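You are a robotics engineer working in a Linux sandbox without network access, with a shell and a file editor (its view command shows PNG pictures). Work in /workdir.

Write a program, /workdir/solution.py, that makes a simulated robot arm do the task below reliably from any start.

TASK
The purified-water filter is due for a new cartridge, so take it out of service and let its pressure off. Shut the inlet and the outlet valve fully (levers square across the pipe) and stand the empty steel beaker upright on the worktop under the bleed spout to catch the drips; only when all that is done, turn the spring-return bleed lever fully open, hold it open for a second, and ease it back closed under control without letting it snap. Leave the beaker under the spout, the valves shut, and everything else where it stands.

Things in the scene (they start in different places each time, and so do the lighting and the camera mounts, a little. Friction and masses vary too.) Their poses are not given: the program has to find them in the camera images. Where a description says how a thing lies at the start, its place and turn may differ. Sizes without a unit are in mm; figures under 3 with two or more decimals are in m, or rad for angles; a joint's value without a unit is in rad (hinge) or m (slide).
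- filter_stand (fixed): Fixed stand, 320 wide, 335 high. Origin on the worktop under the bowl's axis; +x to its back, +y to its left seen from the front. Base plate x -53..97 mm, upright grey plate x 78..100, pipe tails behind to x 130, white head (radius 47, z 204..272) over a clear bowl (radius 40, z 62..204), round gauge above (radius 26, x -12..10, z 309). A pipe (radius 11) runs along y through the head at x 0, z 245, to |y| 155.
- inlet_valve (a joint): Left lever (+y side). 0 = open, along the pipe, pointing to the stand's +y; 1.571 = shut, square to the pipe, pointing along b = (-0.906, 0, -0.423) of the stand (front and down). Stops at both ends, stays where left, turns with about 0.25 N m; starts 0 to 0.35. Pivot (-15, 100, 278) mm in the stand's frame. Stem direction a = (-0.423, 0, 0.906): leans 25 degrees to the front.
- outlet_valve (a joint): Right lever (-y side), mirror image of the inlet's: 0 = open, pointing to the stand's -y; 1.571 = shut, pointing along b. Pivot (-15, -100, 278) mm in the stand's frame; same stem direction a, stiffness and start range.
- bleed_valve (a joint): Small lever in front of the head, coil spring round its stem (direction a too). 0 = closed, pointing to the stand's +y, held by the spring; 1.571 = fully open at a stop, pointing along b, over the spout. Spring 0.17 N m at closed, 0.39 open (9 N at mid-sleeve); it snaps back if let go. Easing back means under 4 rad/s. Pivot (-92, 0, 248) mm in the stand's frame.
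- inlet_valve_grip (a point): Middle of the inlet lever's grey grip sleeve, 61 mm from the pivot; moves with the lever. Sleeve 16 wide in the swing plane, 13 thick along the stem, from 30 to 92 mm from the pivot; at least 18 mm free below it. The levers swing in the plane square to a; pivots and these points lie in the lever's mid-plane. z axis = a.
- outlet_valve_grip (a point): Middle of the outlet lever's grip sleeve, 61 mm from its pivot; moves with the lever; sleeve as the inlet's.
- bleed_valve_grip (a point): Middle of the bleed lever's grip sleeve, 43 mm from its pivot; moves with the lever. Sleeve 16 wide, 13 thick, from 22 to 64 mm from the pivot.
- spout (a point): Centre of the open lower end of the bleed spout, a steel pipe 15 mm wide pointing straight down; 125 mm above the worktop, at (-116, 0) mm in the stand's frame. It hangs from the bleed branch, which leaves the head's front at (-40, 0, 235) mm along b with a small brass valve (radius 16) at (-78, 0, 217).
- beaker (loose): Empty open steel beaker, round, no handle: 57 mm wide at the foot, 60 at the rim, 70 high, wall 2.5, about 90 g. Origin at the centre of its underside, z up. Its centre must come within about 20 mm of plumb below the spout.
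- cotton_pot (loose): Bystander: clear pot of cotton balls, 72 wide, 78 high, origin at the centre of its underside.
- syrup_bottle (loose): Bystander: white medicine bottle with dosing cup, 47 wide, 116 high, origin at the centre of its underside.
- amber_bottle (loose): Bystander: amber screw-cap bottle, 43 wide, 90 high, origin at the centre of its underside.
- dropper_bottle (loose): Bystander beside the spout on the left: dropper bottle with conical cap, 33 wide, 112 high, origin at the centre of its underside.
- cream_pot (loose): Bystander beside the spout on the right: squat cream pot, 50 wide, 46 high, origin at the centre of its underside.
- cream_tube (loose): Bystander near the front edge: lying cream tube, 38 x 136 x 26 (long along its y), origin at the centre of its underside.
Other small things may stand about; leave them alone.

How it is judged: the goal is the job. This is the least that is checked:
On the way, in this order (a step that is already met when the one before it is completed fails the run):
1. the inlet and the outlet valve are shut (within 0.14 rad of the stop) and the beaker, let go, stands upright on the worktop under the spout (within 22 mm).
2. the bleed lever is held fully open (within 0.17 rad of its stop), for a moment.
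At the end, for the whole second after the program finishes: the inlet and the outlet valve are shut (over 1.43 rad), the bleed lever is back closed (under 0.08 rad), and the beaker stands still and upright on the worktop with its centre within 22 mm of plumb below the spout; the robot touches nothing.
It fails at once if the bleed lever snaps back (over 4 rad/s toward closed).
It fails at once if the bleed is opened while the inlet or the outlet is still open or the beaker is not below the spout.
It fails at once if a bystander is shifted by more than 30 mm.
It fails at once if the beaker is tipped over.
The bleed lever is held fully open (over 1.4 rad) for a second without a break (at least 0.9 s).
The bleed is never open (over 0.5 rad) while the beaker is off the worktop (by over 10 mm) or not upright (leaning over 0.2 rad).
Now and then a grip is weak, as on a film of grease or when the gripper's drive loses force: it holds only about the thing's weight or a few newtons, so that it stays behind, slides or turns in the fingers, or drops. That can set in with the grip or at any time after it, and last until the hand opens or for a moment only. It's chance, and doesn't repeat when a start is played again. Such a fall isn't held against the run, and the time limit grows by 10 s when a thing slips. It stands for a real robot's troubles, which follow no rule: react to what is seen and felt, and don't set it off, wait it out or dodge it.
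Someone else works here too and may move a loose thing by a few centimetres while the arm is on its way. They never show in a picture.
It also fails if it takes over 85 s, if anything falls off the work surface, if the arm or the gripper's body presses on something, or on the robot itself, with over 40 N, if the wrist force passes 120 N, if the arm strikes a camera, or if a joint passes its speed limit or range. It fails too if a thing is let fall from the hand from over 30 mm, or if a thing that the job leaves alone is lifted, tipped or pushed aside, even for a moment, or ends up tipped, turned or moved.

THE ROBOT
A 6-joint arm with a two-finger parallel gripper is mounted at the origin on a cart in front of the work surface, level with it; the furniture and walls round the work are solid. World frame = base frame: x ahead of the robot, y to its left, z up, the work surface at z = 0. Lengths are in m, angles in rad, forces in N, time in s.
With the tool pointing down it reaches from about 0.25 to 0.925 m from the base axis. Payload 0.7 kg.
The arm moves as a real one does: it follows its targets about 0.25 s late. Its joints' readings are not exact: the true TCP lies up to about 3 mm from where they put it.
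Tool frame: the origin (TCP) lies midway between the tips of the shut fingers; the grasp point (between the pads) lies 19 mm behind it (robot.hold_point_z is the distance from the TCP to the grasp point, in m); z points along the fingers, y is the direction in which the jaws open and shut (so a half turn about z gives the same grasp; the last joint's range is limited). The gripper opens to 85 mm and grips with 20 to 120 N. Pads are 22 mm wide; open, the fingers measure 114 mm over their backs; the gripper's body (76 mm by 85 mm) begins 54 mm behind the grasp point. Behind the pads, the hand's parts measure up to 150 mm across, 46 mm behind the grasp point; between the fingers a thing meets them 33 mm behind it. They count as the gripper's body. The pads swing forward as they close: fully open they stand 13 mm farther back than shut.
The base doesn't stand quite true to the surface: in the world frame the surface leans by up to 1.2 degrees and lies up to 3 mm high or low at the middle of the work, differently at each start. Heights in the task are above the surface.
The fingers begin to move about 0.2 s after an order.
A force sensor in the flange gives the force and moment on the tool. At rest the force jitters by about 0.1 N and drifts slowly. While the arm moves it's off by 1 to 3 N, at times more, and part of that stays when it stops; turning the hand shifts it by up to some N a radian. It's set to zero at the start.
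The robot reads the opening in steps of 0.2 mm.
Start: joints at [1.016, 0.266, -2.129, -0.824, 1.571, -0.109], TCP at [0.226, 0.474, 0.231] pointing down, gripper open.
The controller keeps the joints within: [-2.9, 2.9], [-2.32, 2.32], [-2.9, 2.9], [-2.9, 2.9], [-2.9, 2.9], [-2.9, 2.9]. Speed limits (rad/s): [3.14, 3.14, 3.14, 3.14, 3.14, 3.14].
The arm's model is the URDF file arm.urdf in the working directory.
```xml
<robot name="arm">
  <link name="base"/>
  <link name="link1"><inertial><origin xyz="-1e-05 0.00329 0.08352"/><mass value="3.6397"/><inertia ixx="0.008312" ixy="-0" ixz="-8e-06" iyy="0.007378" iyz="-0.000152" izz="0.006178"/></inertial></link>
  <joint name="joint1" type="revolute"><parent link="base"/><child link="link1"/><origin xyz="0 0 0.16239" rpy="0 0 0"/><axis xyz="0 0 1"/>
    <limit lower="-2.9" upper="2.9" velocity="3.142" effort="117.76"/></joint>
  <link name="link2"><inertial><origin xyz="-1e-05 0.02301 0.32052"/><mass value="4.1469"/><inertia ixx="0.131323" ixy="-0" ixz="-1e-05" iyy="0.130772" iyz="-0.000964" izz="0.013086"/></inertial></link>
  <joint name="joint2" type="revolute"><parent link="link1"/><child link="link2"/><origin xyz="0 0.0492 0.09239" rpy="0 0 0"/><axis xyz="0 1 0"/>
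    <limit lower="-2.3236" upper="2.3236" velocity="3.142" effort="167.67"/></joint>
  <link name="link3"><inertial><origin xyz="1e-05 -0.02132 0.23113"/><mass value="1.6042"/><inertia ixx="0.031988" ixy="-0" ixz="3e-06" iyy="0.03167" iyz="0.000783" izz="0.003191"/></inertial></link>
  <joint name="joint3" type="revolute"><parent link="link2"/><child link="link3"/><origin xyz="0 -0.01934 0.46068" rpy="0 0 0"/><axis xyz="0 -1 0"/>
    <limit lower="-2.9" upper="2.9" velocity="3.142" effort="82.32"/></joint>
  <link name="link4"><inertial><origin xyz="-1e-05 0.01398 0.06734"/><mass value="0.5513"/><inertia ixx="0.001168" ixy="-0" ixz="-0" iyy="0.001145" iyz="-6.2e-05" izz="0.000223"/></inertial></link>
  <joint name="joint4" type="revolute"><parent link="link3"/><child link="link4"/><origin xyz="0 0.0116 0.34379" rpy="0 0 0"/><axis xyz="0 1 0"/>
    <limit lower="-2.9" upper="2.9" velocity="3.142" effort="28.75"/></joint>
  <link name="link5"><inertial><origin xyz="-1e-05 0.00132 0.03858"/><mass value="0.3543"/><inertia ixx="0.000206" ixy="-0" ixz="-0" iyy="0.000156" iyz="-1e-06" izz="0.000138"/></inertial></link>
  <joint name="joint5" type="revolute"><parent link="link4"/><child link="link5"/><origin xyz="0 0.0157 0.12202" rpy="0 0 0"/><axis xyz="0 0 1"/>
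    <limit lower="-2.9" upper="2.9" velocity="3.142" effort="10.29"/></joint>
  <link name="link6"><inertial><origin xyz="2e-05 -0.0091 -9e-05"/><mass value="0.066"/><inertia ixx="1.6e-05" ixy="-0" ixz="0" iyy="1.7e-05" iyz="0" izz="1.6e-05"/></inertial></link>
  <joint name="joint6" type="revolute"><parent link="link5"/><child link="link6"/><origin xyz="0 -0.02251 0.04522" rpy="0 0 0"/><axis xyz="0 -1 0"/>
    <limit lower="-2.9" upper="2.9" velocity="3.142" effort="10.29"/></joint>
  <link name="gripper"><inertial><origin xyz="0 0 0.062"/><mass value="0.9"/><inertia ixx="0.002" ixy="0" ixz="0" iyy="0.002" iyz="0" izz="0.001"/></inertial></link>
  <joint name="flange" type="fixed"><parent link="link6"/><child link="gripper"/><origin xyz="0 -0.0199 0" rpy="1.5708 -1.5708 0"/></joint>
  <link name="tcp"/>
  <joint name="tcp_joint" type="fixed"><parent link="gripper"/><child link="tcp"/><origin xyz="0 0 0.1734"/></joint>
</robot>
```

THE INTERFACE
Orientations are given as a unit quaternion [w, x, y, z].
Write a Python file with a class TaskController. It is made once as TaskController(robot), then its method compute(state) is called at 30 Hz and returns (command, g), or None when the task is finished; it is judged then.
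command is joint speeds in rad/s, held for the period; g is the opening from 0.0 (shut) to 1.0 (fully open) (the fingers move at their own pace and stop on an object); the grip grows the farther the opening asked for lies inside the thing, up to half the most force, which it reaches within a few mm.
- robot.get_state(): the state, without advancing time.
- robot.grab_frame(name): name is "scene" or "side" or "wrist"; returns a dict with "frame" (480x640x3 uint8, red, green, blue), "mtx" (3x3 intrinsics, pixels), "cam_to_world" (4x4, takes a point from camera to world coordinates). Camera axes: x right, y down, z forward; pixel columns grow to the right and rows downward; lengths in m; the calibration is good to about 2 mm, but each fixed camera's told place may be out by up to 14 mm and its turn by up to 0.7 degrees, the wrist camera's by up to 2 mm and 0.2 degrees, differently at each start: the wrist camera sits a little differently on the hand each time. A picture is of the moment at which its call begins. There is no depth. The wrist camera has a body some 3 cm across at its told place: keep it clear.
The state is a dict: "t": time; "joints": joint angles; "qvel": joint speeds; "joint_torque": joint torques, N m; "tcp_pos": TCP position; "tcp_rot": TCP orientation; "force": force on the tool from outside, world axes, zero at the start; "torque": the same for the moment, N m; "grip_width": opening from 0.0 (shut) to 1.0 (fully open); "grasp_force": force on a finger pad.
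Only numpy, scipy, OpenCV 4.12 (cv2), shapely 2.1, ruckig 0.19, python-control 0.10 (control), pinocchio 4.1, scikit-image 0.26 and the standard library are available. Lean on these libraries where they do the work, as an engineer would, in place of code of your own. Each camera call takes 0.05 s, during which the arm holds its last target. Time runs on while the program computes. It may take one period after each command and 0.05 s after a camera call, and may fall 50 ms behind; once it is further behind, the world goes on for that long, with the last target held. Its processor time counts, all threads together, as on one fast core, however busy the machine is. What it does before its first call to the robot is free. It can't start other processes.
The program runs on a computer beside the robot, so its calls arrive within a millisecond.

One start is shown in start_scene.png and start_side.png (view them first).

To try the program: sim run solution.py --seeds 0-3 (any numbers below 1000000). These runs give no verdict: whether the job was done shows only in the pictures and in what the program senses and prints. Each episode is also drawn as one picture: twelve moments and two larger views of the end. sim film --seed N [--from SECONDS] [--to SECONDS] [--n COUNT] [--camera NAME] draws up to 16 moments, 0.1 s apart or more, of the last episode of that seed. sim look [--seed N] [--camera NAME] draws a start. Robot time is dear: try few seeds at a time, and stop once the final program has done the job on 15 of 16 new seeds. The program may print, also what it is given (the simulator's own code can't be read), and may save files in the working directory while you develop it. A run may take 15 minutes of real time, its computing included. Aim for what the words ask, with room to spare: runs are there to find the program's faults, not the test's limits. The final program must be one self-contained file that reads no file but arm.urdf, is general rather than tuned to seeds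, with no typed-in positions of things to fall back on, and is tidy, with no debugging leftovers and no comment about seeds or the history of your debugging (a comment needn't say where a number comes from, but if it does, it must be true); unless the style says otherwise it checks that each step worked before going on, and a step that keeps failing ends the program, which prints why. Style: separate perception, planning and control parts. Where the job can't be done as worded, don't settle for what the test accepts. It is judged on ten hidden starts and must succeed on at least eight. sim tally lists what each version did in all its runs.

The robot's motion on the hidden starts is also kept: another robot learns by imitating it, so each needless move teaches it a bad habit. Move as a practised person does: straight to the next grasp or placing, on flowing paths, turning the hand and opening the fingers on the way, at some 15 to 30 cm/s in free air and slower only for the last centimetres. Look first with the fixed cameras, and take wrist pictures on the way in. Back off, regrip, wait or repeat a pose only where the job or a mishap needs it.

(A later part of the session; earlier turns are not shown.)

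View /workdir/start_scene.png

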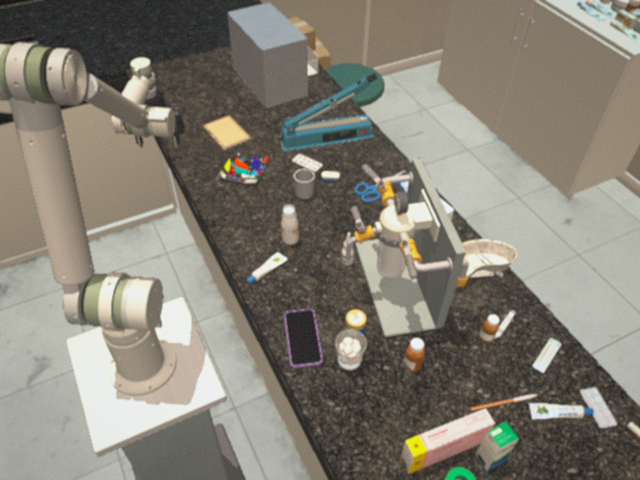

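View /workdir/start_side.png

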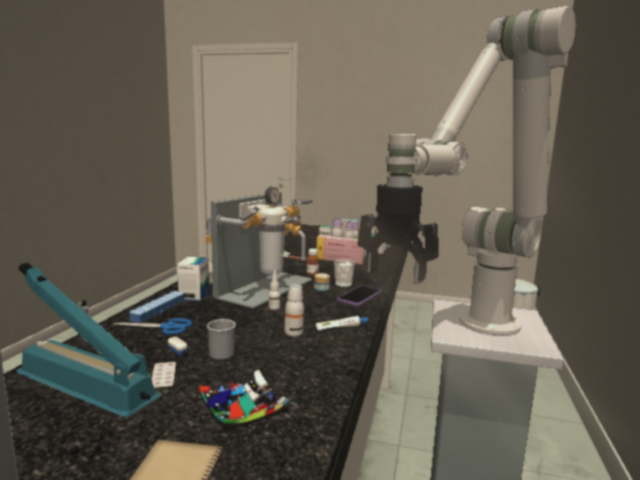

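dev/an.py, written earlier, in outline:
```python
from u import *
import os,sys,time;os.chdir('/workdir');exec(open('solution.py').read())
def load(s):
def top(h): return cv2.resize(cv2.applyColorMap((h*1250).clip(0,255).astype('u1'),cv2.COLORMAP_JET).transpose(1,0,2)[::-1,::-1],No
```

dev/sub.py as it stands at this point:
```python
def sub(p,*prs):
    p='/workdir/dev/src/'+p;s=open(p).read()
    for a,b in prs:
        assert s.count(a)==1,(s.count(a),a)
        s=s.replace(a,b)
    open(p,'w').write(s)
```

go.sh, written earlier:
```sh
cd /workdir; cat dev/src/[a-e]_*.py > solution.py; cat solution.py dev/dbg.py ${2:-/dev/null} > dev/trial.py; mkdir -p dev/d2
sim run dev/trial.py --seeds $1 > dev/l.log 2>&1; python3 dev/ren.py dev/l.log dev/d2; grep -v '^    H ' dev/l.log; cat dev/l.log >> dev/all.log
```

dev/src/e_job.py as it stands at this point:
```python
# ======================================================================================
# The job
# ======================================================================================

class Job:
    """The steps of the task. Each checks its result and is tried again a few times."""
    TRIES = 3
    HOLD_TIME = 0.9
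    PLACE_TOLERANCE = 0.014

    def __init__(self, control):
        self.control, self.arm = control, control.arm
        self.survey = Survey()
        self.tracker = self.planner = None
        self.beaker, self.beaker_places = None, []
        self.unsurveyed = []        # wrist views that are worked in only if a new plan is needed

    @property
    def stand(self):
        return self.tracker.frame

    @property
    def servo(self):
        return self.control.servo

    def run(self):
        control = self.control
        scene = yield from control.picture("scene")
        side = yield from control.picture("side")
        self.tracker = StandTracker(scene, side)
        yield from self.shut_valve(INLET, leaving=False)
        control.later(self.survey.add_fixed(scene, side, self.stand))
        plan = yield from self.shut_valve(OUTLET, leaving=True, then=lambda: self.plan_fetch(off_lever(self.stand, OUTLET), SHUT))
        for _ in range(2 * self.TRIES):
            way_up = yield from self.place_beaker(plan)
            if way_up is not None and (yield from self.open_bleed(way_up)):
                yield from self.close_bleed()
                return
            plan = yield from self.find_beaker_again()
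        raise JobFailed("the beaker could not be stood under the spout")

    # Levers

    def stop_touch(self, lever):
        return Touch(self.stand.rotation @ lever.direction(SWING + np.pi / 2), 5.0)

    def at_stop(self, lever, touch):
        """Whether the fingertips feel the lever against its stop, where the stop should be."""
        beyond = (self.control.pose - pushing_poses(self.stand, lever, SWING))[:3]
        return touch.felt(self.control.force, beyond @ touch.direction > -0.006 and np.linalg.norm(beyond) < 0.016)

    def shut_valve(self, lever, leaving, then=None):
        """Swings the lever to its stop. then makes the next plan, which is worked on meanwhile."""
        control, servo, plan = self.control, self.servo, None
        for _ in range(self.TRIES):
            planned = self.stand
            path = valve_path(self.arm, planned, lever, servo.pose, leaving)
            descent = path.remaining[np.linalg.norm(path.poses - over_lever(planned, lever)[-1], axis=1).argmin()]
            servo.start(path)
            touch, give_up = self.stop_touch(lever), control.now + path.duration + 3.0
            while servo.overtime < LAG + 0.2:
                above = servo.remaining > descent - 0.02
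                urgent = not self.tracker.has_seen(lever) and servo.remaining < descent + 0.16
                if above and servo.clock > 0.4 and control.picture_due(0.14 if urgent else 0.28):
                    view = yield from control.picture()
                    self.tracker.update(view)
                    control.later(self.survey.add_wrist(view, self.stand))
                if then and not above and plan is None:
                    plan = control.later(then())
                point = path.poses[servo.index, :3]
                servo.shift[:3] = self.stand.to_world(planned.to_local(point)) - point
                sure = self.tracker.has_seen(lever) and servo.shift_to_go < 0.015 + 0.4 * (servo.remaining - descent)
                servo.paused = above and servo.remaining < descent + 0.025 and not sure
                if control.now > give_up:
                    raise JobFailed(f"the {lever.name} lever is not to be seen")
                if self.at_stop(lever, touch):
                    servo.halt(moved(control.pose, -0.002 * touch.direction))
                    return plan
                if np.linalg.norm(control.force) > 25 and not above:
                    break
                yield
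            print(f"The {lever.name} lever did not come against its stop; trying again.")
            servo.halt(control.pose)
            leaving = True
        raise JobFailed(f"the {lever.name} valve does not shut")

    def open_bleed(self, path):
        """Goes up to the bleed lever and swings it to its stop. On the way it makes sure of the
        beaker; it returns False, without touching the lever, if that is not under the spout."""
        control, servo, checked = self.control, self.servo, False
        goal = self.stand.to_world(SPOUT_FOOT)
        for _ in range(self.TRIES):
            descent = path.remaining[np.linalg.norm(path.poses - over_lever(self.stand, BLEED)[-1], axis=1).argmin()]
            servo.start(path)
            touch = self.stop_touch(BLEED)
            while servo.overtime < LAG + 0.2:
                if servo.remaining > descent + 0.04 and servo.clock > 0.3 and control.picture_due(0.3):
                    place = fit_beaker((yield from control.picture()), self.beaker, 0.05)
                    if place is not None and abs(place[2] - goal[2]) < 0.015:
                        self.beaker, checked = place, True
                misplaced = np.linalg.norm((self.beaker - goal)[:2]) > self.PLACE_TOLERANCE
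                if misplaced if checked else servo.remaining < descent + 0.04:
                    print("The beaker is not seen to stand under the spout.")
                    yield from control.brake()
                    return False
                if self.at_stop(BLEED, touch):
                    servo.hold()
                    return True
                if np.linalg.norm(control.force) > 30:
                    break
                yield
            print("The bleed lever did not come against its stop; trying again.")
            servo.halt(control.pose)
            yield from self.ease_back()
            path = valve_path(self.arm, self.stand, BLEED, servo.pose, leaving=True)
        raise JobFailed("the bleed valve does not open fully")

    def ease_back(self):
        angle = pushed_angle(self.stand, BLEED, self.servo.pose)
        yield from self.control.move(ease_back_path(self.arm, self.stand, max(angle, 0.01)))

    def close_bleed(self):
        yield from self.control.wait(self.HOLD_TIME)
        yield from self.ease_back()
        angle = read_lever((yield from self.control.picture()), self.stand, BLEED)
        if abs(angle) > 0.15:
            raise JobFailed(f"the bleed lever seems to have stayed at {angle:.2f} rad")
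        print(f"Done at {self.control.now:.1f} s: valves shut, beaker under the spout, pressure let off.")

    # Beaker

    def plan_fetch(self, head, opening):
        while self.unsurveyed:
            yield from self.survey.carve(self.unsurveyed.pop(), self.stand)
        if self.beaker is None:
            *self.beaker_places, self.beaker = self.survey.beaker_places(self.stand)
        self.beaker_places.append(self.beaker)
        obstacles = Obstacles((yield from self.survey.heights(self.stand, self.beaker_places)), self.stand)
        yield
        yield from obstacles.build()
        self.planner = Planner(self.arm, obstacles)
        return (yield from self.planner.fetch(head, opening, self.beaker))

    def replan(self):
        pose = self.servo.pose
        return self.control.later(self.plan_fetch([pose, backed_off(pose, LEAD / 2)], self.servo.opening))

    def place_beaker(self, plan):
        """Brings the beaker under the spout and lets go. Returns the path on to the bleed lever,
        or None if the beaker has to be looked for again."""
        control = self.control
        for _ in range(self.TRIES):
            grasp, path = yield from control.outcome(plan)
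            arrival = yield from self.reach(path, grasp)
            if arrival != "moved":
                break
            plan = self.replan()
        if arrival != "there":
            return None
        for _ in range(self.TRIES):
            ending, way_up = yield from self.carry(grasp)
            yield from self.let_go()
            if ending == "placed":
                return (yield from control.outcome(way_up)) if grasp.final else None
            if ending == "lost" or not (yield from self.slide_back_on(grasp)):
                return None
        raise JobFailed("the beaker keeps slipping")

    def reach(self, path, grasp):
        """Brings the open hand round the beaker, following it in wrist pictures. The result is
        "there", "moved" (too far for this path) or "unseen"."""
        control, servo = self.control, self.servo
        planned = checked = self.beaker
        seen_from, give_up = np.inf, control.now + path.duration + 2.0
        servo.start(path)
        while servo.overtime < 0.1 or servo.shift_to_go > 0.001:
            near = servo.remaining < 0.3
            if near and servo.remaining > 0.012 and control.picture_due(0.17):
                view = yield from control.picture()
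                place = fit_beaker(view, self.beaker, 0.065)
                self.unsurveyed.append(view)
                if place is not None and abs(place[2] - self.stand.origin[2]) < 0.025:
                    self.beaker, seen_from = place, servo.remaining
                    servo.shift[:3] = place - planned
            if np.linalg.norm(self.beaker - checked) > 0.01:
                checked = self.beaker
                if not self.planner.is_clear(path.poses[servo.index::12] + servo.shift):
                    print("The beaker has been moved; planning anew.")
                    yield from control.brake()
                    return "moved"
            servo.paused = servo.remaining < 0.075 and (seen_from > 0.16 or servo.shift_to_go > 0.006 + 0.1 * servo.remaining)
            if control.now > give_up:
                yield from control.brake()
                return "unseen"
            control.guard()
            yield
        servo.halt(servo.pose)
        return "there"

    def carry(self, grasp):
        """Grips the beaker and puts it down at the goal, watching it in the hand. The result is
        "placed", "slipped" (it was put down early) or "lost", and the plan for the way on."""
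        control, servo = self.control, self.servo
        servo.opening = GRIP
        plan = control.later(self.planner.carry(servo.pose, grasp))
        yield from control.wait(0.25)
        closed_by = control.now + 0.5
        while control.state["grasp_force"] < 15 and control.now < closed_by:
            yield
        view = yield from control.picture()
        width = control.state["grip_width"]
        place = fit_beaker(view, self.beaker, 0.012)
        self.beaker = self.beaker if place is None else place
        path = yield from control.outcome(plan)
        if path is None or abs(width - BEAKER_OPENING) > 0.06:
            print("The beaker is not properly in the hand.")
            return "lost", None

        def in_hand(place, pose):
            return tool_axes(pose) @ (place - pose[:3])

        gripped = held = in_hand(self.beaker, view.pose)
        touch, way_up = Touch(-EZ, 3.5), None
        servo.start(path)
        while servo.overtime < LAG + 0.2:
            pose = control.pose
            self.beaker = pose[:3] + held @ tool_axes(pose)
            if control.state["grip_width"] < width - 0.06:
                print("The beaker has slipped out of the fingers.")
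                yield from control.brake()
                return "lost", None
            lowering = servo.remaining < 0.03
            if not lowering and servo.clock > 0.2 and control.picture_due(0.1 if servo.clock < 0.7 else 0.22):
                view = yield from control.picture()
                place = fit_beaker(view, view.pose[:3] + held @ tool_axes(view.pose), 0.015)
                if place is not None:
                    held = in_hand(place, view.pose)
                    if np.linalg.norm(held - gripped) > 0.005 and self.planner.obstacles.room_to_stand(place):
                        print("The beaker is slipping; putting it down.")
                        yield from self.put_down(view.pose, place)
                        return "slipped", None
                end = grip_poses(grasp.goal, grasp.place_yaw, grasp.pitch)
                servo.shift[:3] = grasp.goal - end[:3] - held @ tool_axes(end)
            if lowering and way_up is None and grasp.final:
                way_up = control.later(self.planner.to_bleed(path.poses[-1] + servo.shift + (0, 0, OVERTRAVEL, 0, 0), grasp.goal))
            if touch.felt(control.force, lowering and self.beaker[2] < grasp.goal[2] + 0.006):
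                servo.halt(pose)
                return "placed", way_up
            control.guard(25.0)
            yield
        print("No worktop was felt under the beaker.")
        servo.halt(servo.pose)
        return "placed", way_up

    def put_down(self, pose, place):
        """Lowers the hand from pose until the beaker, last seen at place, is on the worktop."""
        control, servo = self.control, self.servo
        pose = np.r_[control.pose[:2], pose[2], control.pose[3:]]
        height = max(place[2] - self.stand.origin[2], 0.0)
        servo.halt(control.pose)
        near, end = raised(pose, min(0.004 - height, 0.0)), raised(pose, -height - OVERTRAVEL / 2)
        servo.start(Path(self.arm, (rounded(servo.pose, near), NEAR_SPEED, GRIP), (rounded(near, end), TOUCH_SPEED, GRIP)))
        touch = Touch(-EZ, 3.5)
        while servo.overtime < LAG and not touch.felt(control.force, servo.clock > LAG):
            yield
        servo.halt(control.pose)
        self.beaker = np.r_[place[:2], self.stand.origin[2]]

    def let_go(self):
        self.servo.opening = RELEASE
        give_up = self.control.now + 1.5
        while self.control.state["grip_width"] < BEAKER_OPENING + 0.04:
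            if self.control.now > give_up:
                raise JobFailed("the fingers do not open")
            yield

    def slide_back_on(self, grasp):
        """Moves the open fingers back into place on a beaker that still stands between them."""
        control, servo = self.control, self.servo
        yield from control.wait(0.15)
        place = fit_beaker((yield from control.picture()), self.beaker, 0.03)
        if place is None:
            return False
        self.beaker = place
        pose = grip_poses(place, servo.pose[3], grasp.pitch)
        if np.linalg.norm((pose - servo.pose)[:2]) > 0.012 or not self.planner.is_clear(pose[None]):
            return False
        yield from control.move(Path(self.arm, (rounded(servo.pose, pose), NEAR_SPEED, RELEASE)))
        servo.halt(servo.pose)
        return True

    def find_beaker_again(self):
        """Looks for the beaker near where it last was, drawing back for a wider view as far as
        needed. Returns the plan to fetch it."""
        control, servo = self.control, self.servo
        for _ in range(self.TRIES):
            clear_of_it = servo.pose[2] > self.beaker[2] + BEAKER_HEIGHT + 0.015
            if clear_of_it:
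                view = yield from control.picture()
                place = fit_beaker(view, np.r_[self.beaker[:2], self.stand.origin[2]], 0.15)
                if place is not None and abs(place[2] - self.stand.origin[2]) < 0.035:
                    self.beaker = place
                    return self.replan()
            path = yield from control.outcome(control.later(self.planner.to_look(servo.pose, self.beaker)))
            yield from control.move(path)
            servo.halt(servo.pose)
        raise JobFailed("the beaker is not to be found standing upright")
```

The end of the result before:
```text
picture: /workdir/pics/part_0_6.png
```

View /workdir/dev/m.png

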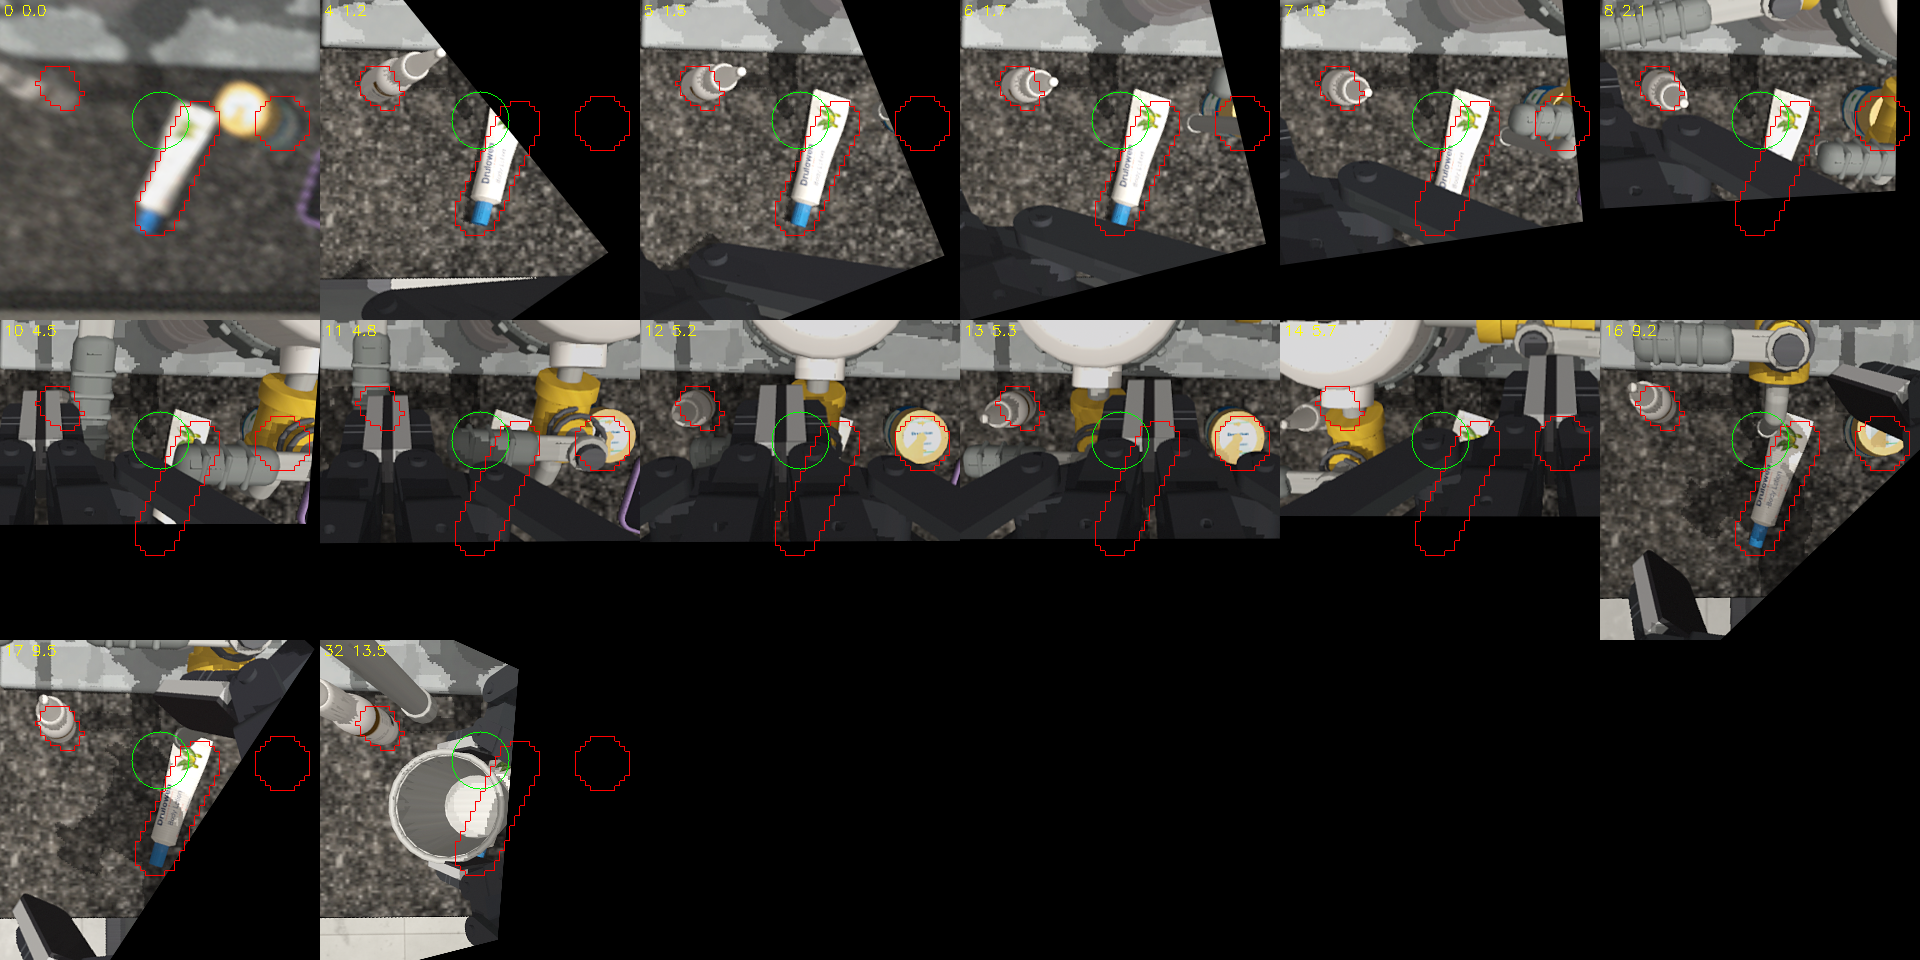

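```bash
cd /workdir/dev; cat > t11.py <<'E'
from an import *
def run(g):
    while True:
        try: next(g)
        except StopIteration as e: return e.value
for s in range(32):
    d=pickle.load(open(f'dev/d0/s{s}.pkl','rb'));fx=[View(c,d[c],d['state']) for c in ('scene','side')];T=StandTracker(*fx);fx[0].align_to(T.frame);D=run(find_low_things(fx[0],T.frame));g=T.frame.to_world(SPOUT_FOOT)
    print(s,len(D),'edge dist',round(1000*(min(np.linalg.norm((c-g)[:2]) for c,r,h in D[1:])-.019)) if len(D)>1 else None,'centre',D[len(D)//2][0][:2],'goal',g[:2],round(T.frame.yaw,2))
E
python3 t11.py
```

View /workdir/pics/part_0_6.png

```text
0 10 edge dist 158 centre [0.41  0.125] goal [ 0.4984 -0.0604] 0.08
1 10 edge dist 115 centre [0.38  0.115] goal [0.5392 0.0403] -0.3
2 10 edge dist 102 centre [0.37  0.095] goal [0.5371 0.0638] -0.06
3 10 edge dist 81 centre [0.365 0.035] goal [ 0.5058 -0.0052] -0.16
4 10 edge dist 60 centre [0.405 0.1  ] goal [0.5294 0.1126] -0.36
5 10 edge dist 166 centre [0.375 0.08 ] goal [ 0.4776 -0.097 ] 0.06
6 10 edge dist 175 centre [0.385 0.105] goal [ 0.4639 -0.0839] 0.18
7 10 edge dist 16 centre [0.4   0.115] goal [0.4529 0.1289] -0.0
8 10 edge dist 42 centre [0.405 0.06 ] goal [0.4799 0.0987] 0.32
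9 10 edge dist 41 centre [0.39  0.075] goal [0.4757 0.0162] 0.28
10 10 edge dist 161 centre [0.4  0.12] goal [ 0.5588 -0.0253] -0.12
11 10 edge dist 9 centre [0.395 0.065] goal [0.4726 0.0652] 0.16
12 10 edge dist 34 centre [0.375 0.12 ] goal [0.4574 0.1458] 0.14
13 10 edge dist 15 centre [0.41  0.055] goal [0.4923 0.0425] 0.02
14 10 edge dist 210 centre [0.415 0.105] goal [ 0.4814 -0.1182] 0.14
15 10 edge dist 161 centre [0.375 0.12 ] goal [ 0.5137 -0.0613] -0.12
16 10 edge dist 97 centre [0.38 0.12] goal [ 0.4744 -0.0153] 0.08
17 10 edge dist 215 centre [0.38 0.15] goal [ 0.4934 -0.0943] -0.36
18 10 edge dist 59 centre [0.405 0.12 ] goal [0.5157 0.0728] 0.02
19 10 edge dist 74 centre [0.37  0.115] goal [0.4984 0.069 ] -0.08
20 10 edge dist 215 centre [0.385 0.075] goal [ 0.5422 -0.1319] 0.18
21 10 edge dist 34 centre [0.425 0.12 ] goal [0.5194 0.1162] 0.06
22 10 edge dist 224 centre [0.375 0.105] goal [ 0.5108 -0.1187] 0.12
23 10 edge dist 56 centre [0.385 0.1  ] goal [0.5008 0.1245] -0.22
24 10 edge dist 153 centre [0.41  0.075] goal [ 0.5129 -0.0832] 0.02
25 10 edge dist 157 centre [0.395 0.05 ] goal [ 0.4626 -0.1384] -0.1
26 10 edge dist 161 centre [0.36 0.12] goal [ 0.5492 -0.0087] -0.08
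27 10 edge dist 36 centre [0.38  0.085] goal [0.4707 0.0592] 0.32
28 10 edge dist 103 centre [0.41  0.135] goal [0.5003 0.0079] -0.2
29 10 edge dist 77 centre [0.415 0.075] goal [ 0.5284 -0.0135] 0.04
30 10 edge dist 96 centre [0.375 0.075] goal [ 0.498 -0.03 ] -0.0
31 10 edge dist 205 centre [0.37 0.11] goal [ 0.5194 -0.1147] 0.06
```

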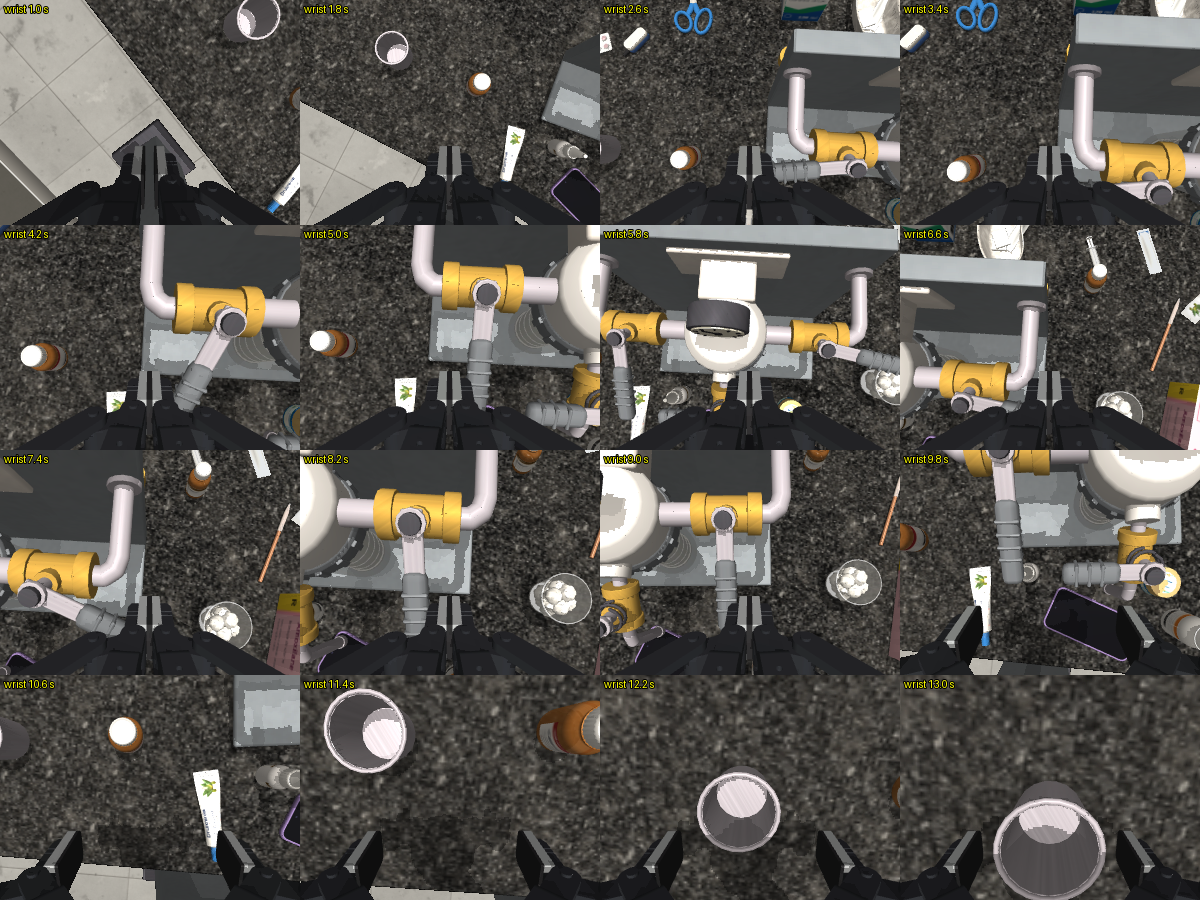

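```bash
cd /workdir/dev; python3 - <<'E'
from sub import sub
sub('e_job.py',('''                if then and not above and plan is None:''','''                elif not above and servo.remaining < 0.1 and control.picture_due(0.5):
                    control.later(self.survey.add_wrist((yield from control.picture()), self.stand))
                if then and not above and plan is None:'''))
E
cat > stopearly.py <<'E'
def _pb(self,plan):
    g,p=yield from self.control.outcome(plan); print('  plan',g.final,np.degrees([g.pitch,g.pick_yaw,g.place_yaw]).round())
    raise JobFailed('recording only')
Job.place_beaker=_pb
E
for s in 6 11 13 25; do bash go.sh $s dev/stopearly.py | grep -v 'drawn\|shut_valve\|^1 run\|printed'; done
cat > t12.py <<'E'
from an import *
def run(g):
    while True:
        try: next(g)
        except StopIteration as e: return e.value
def replay(s):
    d=load(s);S=d['S'];V=[View(n,f,st) for n,f,st,ph in d['fr'] if ph in('','shut_valve')];sv=Survey();run(sv.add_fixed(V[0],V[1],S))
    for v in V[2:]: run(sv.add_wrist(v,S))
    B=sv.beaker_places(S);H=run(sv.heights(S,B));O=Obstacles(H,S);run(O.build());return d,S,V,sv,B[-1],H,Planner(Arm(),O)
if __name__=='__main__':
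  o=[]
  for s in sys.argv[1:]:
    d,S,V,sv,b,H,P=replay(s);g=S.to_world(SPOUT_FOOT);yaws=np.radians(np.arange(-80,111,10));print(s,g,b,S.yaw,'\n    ',np.degrees(yaws).round().astype(int))
    for p in (34,39,43,50):
        poses=grip_poses(g,yaws,np.radians(p));G=P.gaps(poses,hand_spheres(RELEASE),floor=False);G2=P.gaps(raised(poses,.038),holding_spheres(np.radians(p)),floor=False)
        print(p,(np.minimum(G.min(1),G2.min(1))*1000).astype(int),G.argmin(1))
    im=top(H).copy();px=lambda p:(int((.70-p[1])/CELL*3),int((.9-p[0])/CELL*3));cv2.circle(im,px(g),18,(255,255,255));cv2.circle(im,px(b),18,(255,255,255))
    c=g+[.1,.1,.007];free=sum(v.rectify(bare_worktop(v)*(1-v.hidden(S))*255,c,-EY*.001,-EX*.001,(200,200))>200 for v in V[2:]);f=cv2.applyColorMap((free*50).clip(0,255).astype('u1'),cv2.COLORMAP_JET);cv2.circle(f,(100,100),29,(255,255,255))
    r=V[0].rectify(V[0].image,c,-EY*.001,-EX*.001,(200,200))[...,::-1].copy();cv2.circle(r,(100,100),29,(255,255,255))
    o.append(np.hstack([im,cv2.resize(f,(450,450)),cv2.resize(r,(450,450))]))
  cv2.imwrite('dev/m.png',np.vstack(o))
E
python3 t12.py 6 11 13 25
```

View /workdir/dev/m.png

```text
seed 6: ran (9.33 s)
  peaks (forces smoothed over 0.04 s; joint_speed as a share of its limit): {'wrist_N': 0.73, 'joint_speed': 0.19}
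    Stopping at 7.9 s: the inlet lever is not to be seen.
seed 11: ran (13.32 s)
  peaks (forces smoothed over 0.04 s; joint_speed as a share of its limit): {'wrist_N': 23.27, 'joint_speed': 0.18}
      stop inlet 1.604
    Stopping at 11.9 s: the outlet lever is not to be seen.
seed 13: ran (9.63 s, 0.05 s of it while the program computed)
  peaks (forces smoothed over 0.04 s; joint_speed as a share of its limit): {'wrist_N': 45.24, 'joint_speed': 0.19}
      stop inlet 1.595
      stop outlet 1.575
      plan False [85. 65. 65.]
    Stopping at 8.2 s: recording only.
seed 25: ran (9.97 s)
  peaks (forces smoothed over 0.04 s; joint_speed as a share of its limit): {'wrist_N': 46.34, 'joint_speed': 0.19}
      stop inlet 1.575
      stop outlet 1.545
      plan True [ 39. -20.  40.]
    Stopping at 8.5 s: recording only.
6 [ 0.4639 -0.0839  0.    ] [0.4125 0.3386 0.0055] 0.1799999999999998 
     [-80 -70 -60 -50 -40 -30 -20 -10   0  10  20  30  40  50  60  70  80  90 100 110]
34 [-29 -37 -25 -19 -27 -35 -40 -41 -38 -31 -21 -18 -16 -27 -31 -31 -28 -15 -19 -32] [ 35  35  31  27 134 134 134 134 134 134 134  47  38  38  58  55  39  35  38  38]
39 [-27 -36 -25 -15 -21 -29 -33 -34 -32 -25 -22  -9 -10 -16 -18 -28 -19 -14 -13 -28] [ 35  35  35  27 134 134 134 134 134 134  47  47  38  34  38  51  35  35  38  56]
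43 [-26 -30 -21 -11 -16 -23 -27 -28 -25 -18 -20   0  -4 -11 -12 -25 -13 -10 -12 -26] [ 35  35  35  31  27 134 134 134 134 134  47  47  34  34  34  58  55  35  38  56]
50 [-14 -15 -14 -10 -11 -11 -15 -15 -13 -14  -6  -6  -6  -6  -6  -6  -6  -6  -9 -21] [ 35  31  31  31  27  19 134 134 134  47  46  46  46  46  46  46  46  46  38  60]
11 [ 0.5017  0.0761 -0.002 ] [ 0.35   -0.32   -0.0022] 0.1812104752400097 
     [-80 -70 -60 -50 -40 -30 -20 -10   0  10  20  30  40  50  60  70  80  90 100 110]
34 [-29 -24 -23 -23 -14 -11 -17 -24 -28 -29 -26 -19 -22   0   9   9   9   9   5  -5] [ 39  63  64  55  39  39 134 134 134 134 134 134  47  47  28  30  30  45  16  16]
39 [-26 -16 -13 -11 -12  -5 -10 -17 -21 -22 -18 -18 -14   9   9   9   9   9   3  -6] [ 35  35  65  55  61  39 134 134 134 134 134  47  47  47  28  28  28  12  16  16]
43 [-22 -14 -15 -14 -20   0  -4 -11 -15 -15 -13 -15  -5   9   9   9   9   9   2  -6] [ 35  35  65  58  56  39 134 134 134 134  47  47  47  46  46  46  46  12  16  16]
50 [-12  -9 -10  -9  -8  -8  -7  -7  -6  -6  -6  -5  -4  -4  -4  -3  -3  -3  -3 -10] [35 46 63 64 46 46 46 46 46 46 47 46 46 46 46 46 46 46 46 16]
13 [0.4998 0.0415 0.002 ] [0.5789 0.4058 0.0016] 0.06985666033777928 
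     [-80 -70 -60 -50 -40 -30 -20 -10   0  10  20  30  40  50  60  70  80  90 100 110]
34 [-17  -2   0   2   0 -12 -22 -28 -31 -30 -25 -21 -18  12  12  12  12   8  -2 -11] [ 35  35  27  19 134 134 134 134 134 134 134  47  47  28  28  28  28  16  16  16]
39 [-16  -1   2   3   6  -5 -15 -21 -24 -23 -18 -19  -8  12  12  12  12   7  -3 -11] [ 35  35  27  19  19 134 134 134 134 134 134  47  47  28  28  28  28  16  16  16]
43 [-14  -1   3   4   6   0  -8 -14 -17 -16 -14 -15   1  11  11  10  10   5  -4 -11] [ 35  35  27  19  19 134 134 134 134 134  47  47  47  46  46  46  46  16  16  16]
50 [ -6  -6  -6  -6  -6  -6  -6  -6  -6  -7  -6  -5  -5  -6  -6  -6  -6  -6  -8 -15] [46 46 46 46 46 46 46 46 46 47 47 46 46 46 46 46 46 46 46 16]
25 [ 0.4665 -0.119   0.0009] [ 0.4528  0.2037 -0.0029] -0.1318468475219276 
     [-80 -70 -60 -50 -40 -30 -20 -10   0  10  20  30  40  50  60  70  80  90 100 110]
34 [ -8  -2  -3 -17 -28 -34 -37 -37 -32 -24 -24   0  14  14   3 -14   7  -3 -12 -17] [ 35  27 134 134 134 134 134 134 134 134  47  47  28  28  52  51  16  16  16  16]
39 [ -9  -1   1 -11 -21 -27 -31 -30 -26 -19 -18  10  14  14   7 -11   5  -4 -12 -17] [ 35  27  27 134 134 134 134 134 134  47  47  47  28  28  54  54  16  16  16  18]
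43 [ -8   0   2  -5 -15 -21 -24 -24 -19 -18 -11  11  11  11  11   2   3  -5 -12 -22] [ 35  27  27 134 134 134 134 134 134  47  47  46  46  46  46  54  16  16  16  68]
50 [ -7  -7  -7  -7  -7  -9 -11 -11 -12  -9  -5  -5  -5  -5  -5  -5  -5  -8 -14 -21] [ 46  46  46  46  46 134 134 134  47  47  46  46  46  46  46  46  46  16  16  18]
```

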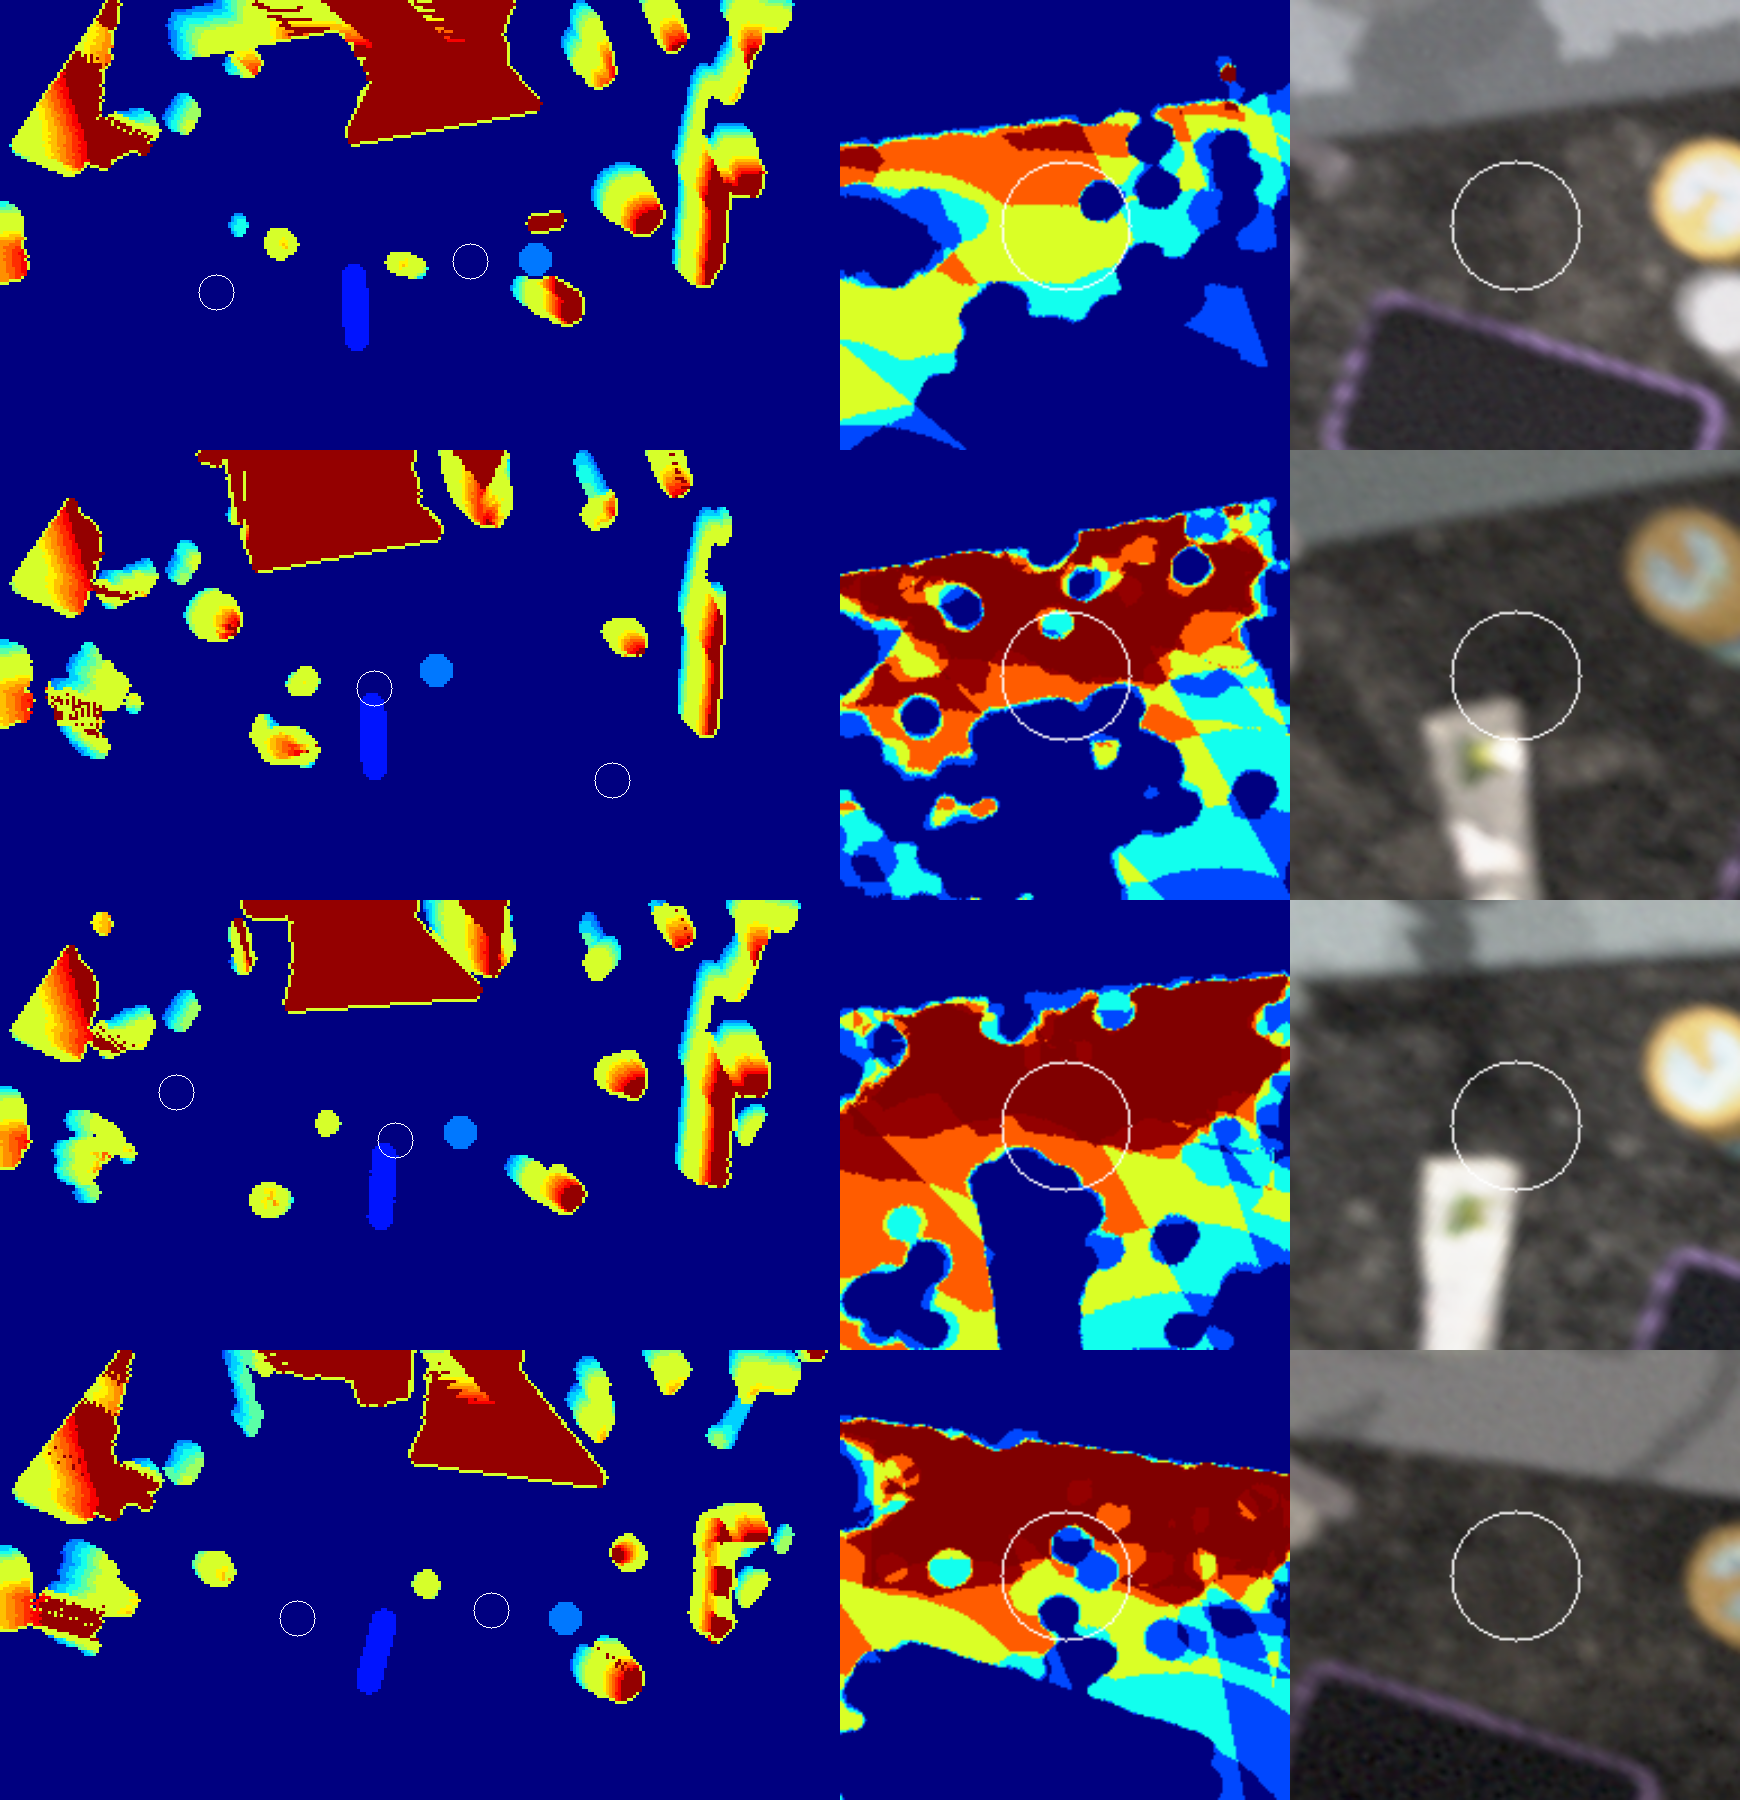

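```bash
cd /workdir/dev; cat > t13.py <<'E'
from an import *
o=[]
for s,k in ((6,0),(11,1)):
    d=load(s);S=d['S'];V=[View(n,f,st) for n,f,st,ph in d['fr']];row=[];step=.0005
    ac,al,stem=(S.rotation@a for a in (SQUARE,EY,STEM));cap=S.to_world(StandTracker.CAPS[k]);print(d['fit'])
    for i,v in enumerate(V[2:]):
        if not v.shows(cap,10): continue
        sight=v.camera.origin-cap;c=cap-80*step*(ac+al);p=v.rectify(v.log_grey,c,step*ac,step*al,(161,161),cv2.BORDER_REPLICATE)
        _,sc,_,l=cv2.minMaxLoc(circle_response(edge_directions(p),13));im=v.rectify(v.image,c,step*ac,step*al,(161,161))[...,::-1].copy();cv2.circle(im,l,13,(0,0,255))
        cv2.putText(im,f'{sc:.2f} {sight@stem/np.linalg.norm(sight):.2f}',(2,12),0,.45,(0,255,255));row.append(cv2.resize(im,(320,320)))
    o.append(np.hstack((row+[row[0]*0]*6)[:6]))
cv2.imwrite('dev/m.png',np.vstack(o))
d=load(13);S=d['S']
for l in d['log']:
    if 4.0<l['st']['t']<4.9: print(round(l['st']['t'],2),round(pushed_angle(S,INLET,hand_pose(l['st'])),3),round(pushed_angle(S,INLET,l['tgt']),3),(np.array([EY,SQUARE,STEM])@S.rotation.T@l['st']['force']).round(1))
E
python3 t13.py
```

View /workdir/dev/m.png

```text
[ 0.5583 -0.0667  0.26    0.      0.      0.18  ]
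[ 0.5958  0.0974  0.2578 -0.0156  0.0017  0.1812]
4.03 1.197 1.575 [ 4.2 -4.2 -2. ]
4.07 1.247 1.585 [ 4.3 -4.4 -2.9]
4.1 1.287 1.595 [ 4.5 -4.7 -3. ]
4.13 1.327 1.604 [ 4.2 -4.7 -3.2]
4.17 1.366 1.624 [ 5.8 -4.8 -3.2]
4.2 1.396 1.634 [ 6.  -3.7 -2.5]
4.23 1.426 1.644 [ 5.7 -4.6 -1.5]
4.27 1.456 1.664 [ 5.  -4.9 -2. ]
4.3 1.475 1.694 [ 5.  -4.5 -2.5]
4.38 1.535 1.704 [ 6.2 -3.5 -3.1]
4.42 1.545 1.714 [12. -7. -5.]
4.45 1.545 1.515 [15.9 -7.7 -7.5]
4.48 1.545 1.515 [18.9 -8.7 -9.1]
4.52 1.545 1.515 [ 21.9  -9.8 -10.4]
4.55 1.545 1.515 [ 22.4 -10.1 -10.9]
4.58 1.545 1.515 [ 22.4 -10.  -10.8]
4.62 1.545 1.515 [ 21.2 -10.  -11.6]
4.65 1.545 1.515 [ 16.3  -7.2 -11.4]
4.68 1.545 1.525 [ 14.8  -6.  -10. ]
4.72 1.545 1.535 [10.9 -2.6 -7.9]
4.75 1.545 1.565 [ 9.3 -0.7 -7. ]
4.78 1.545 1.595 [ 7.1 -0.2 -5.3]
4.82 1.555 1.634 [ 2.  -0.9 -0.9]
4.85 1.565 1.733 [ 2.8 -0.6 -1.4]
4.88 1.565 1.872 [ 1.9 -0.8 -1.6]
```

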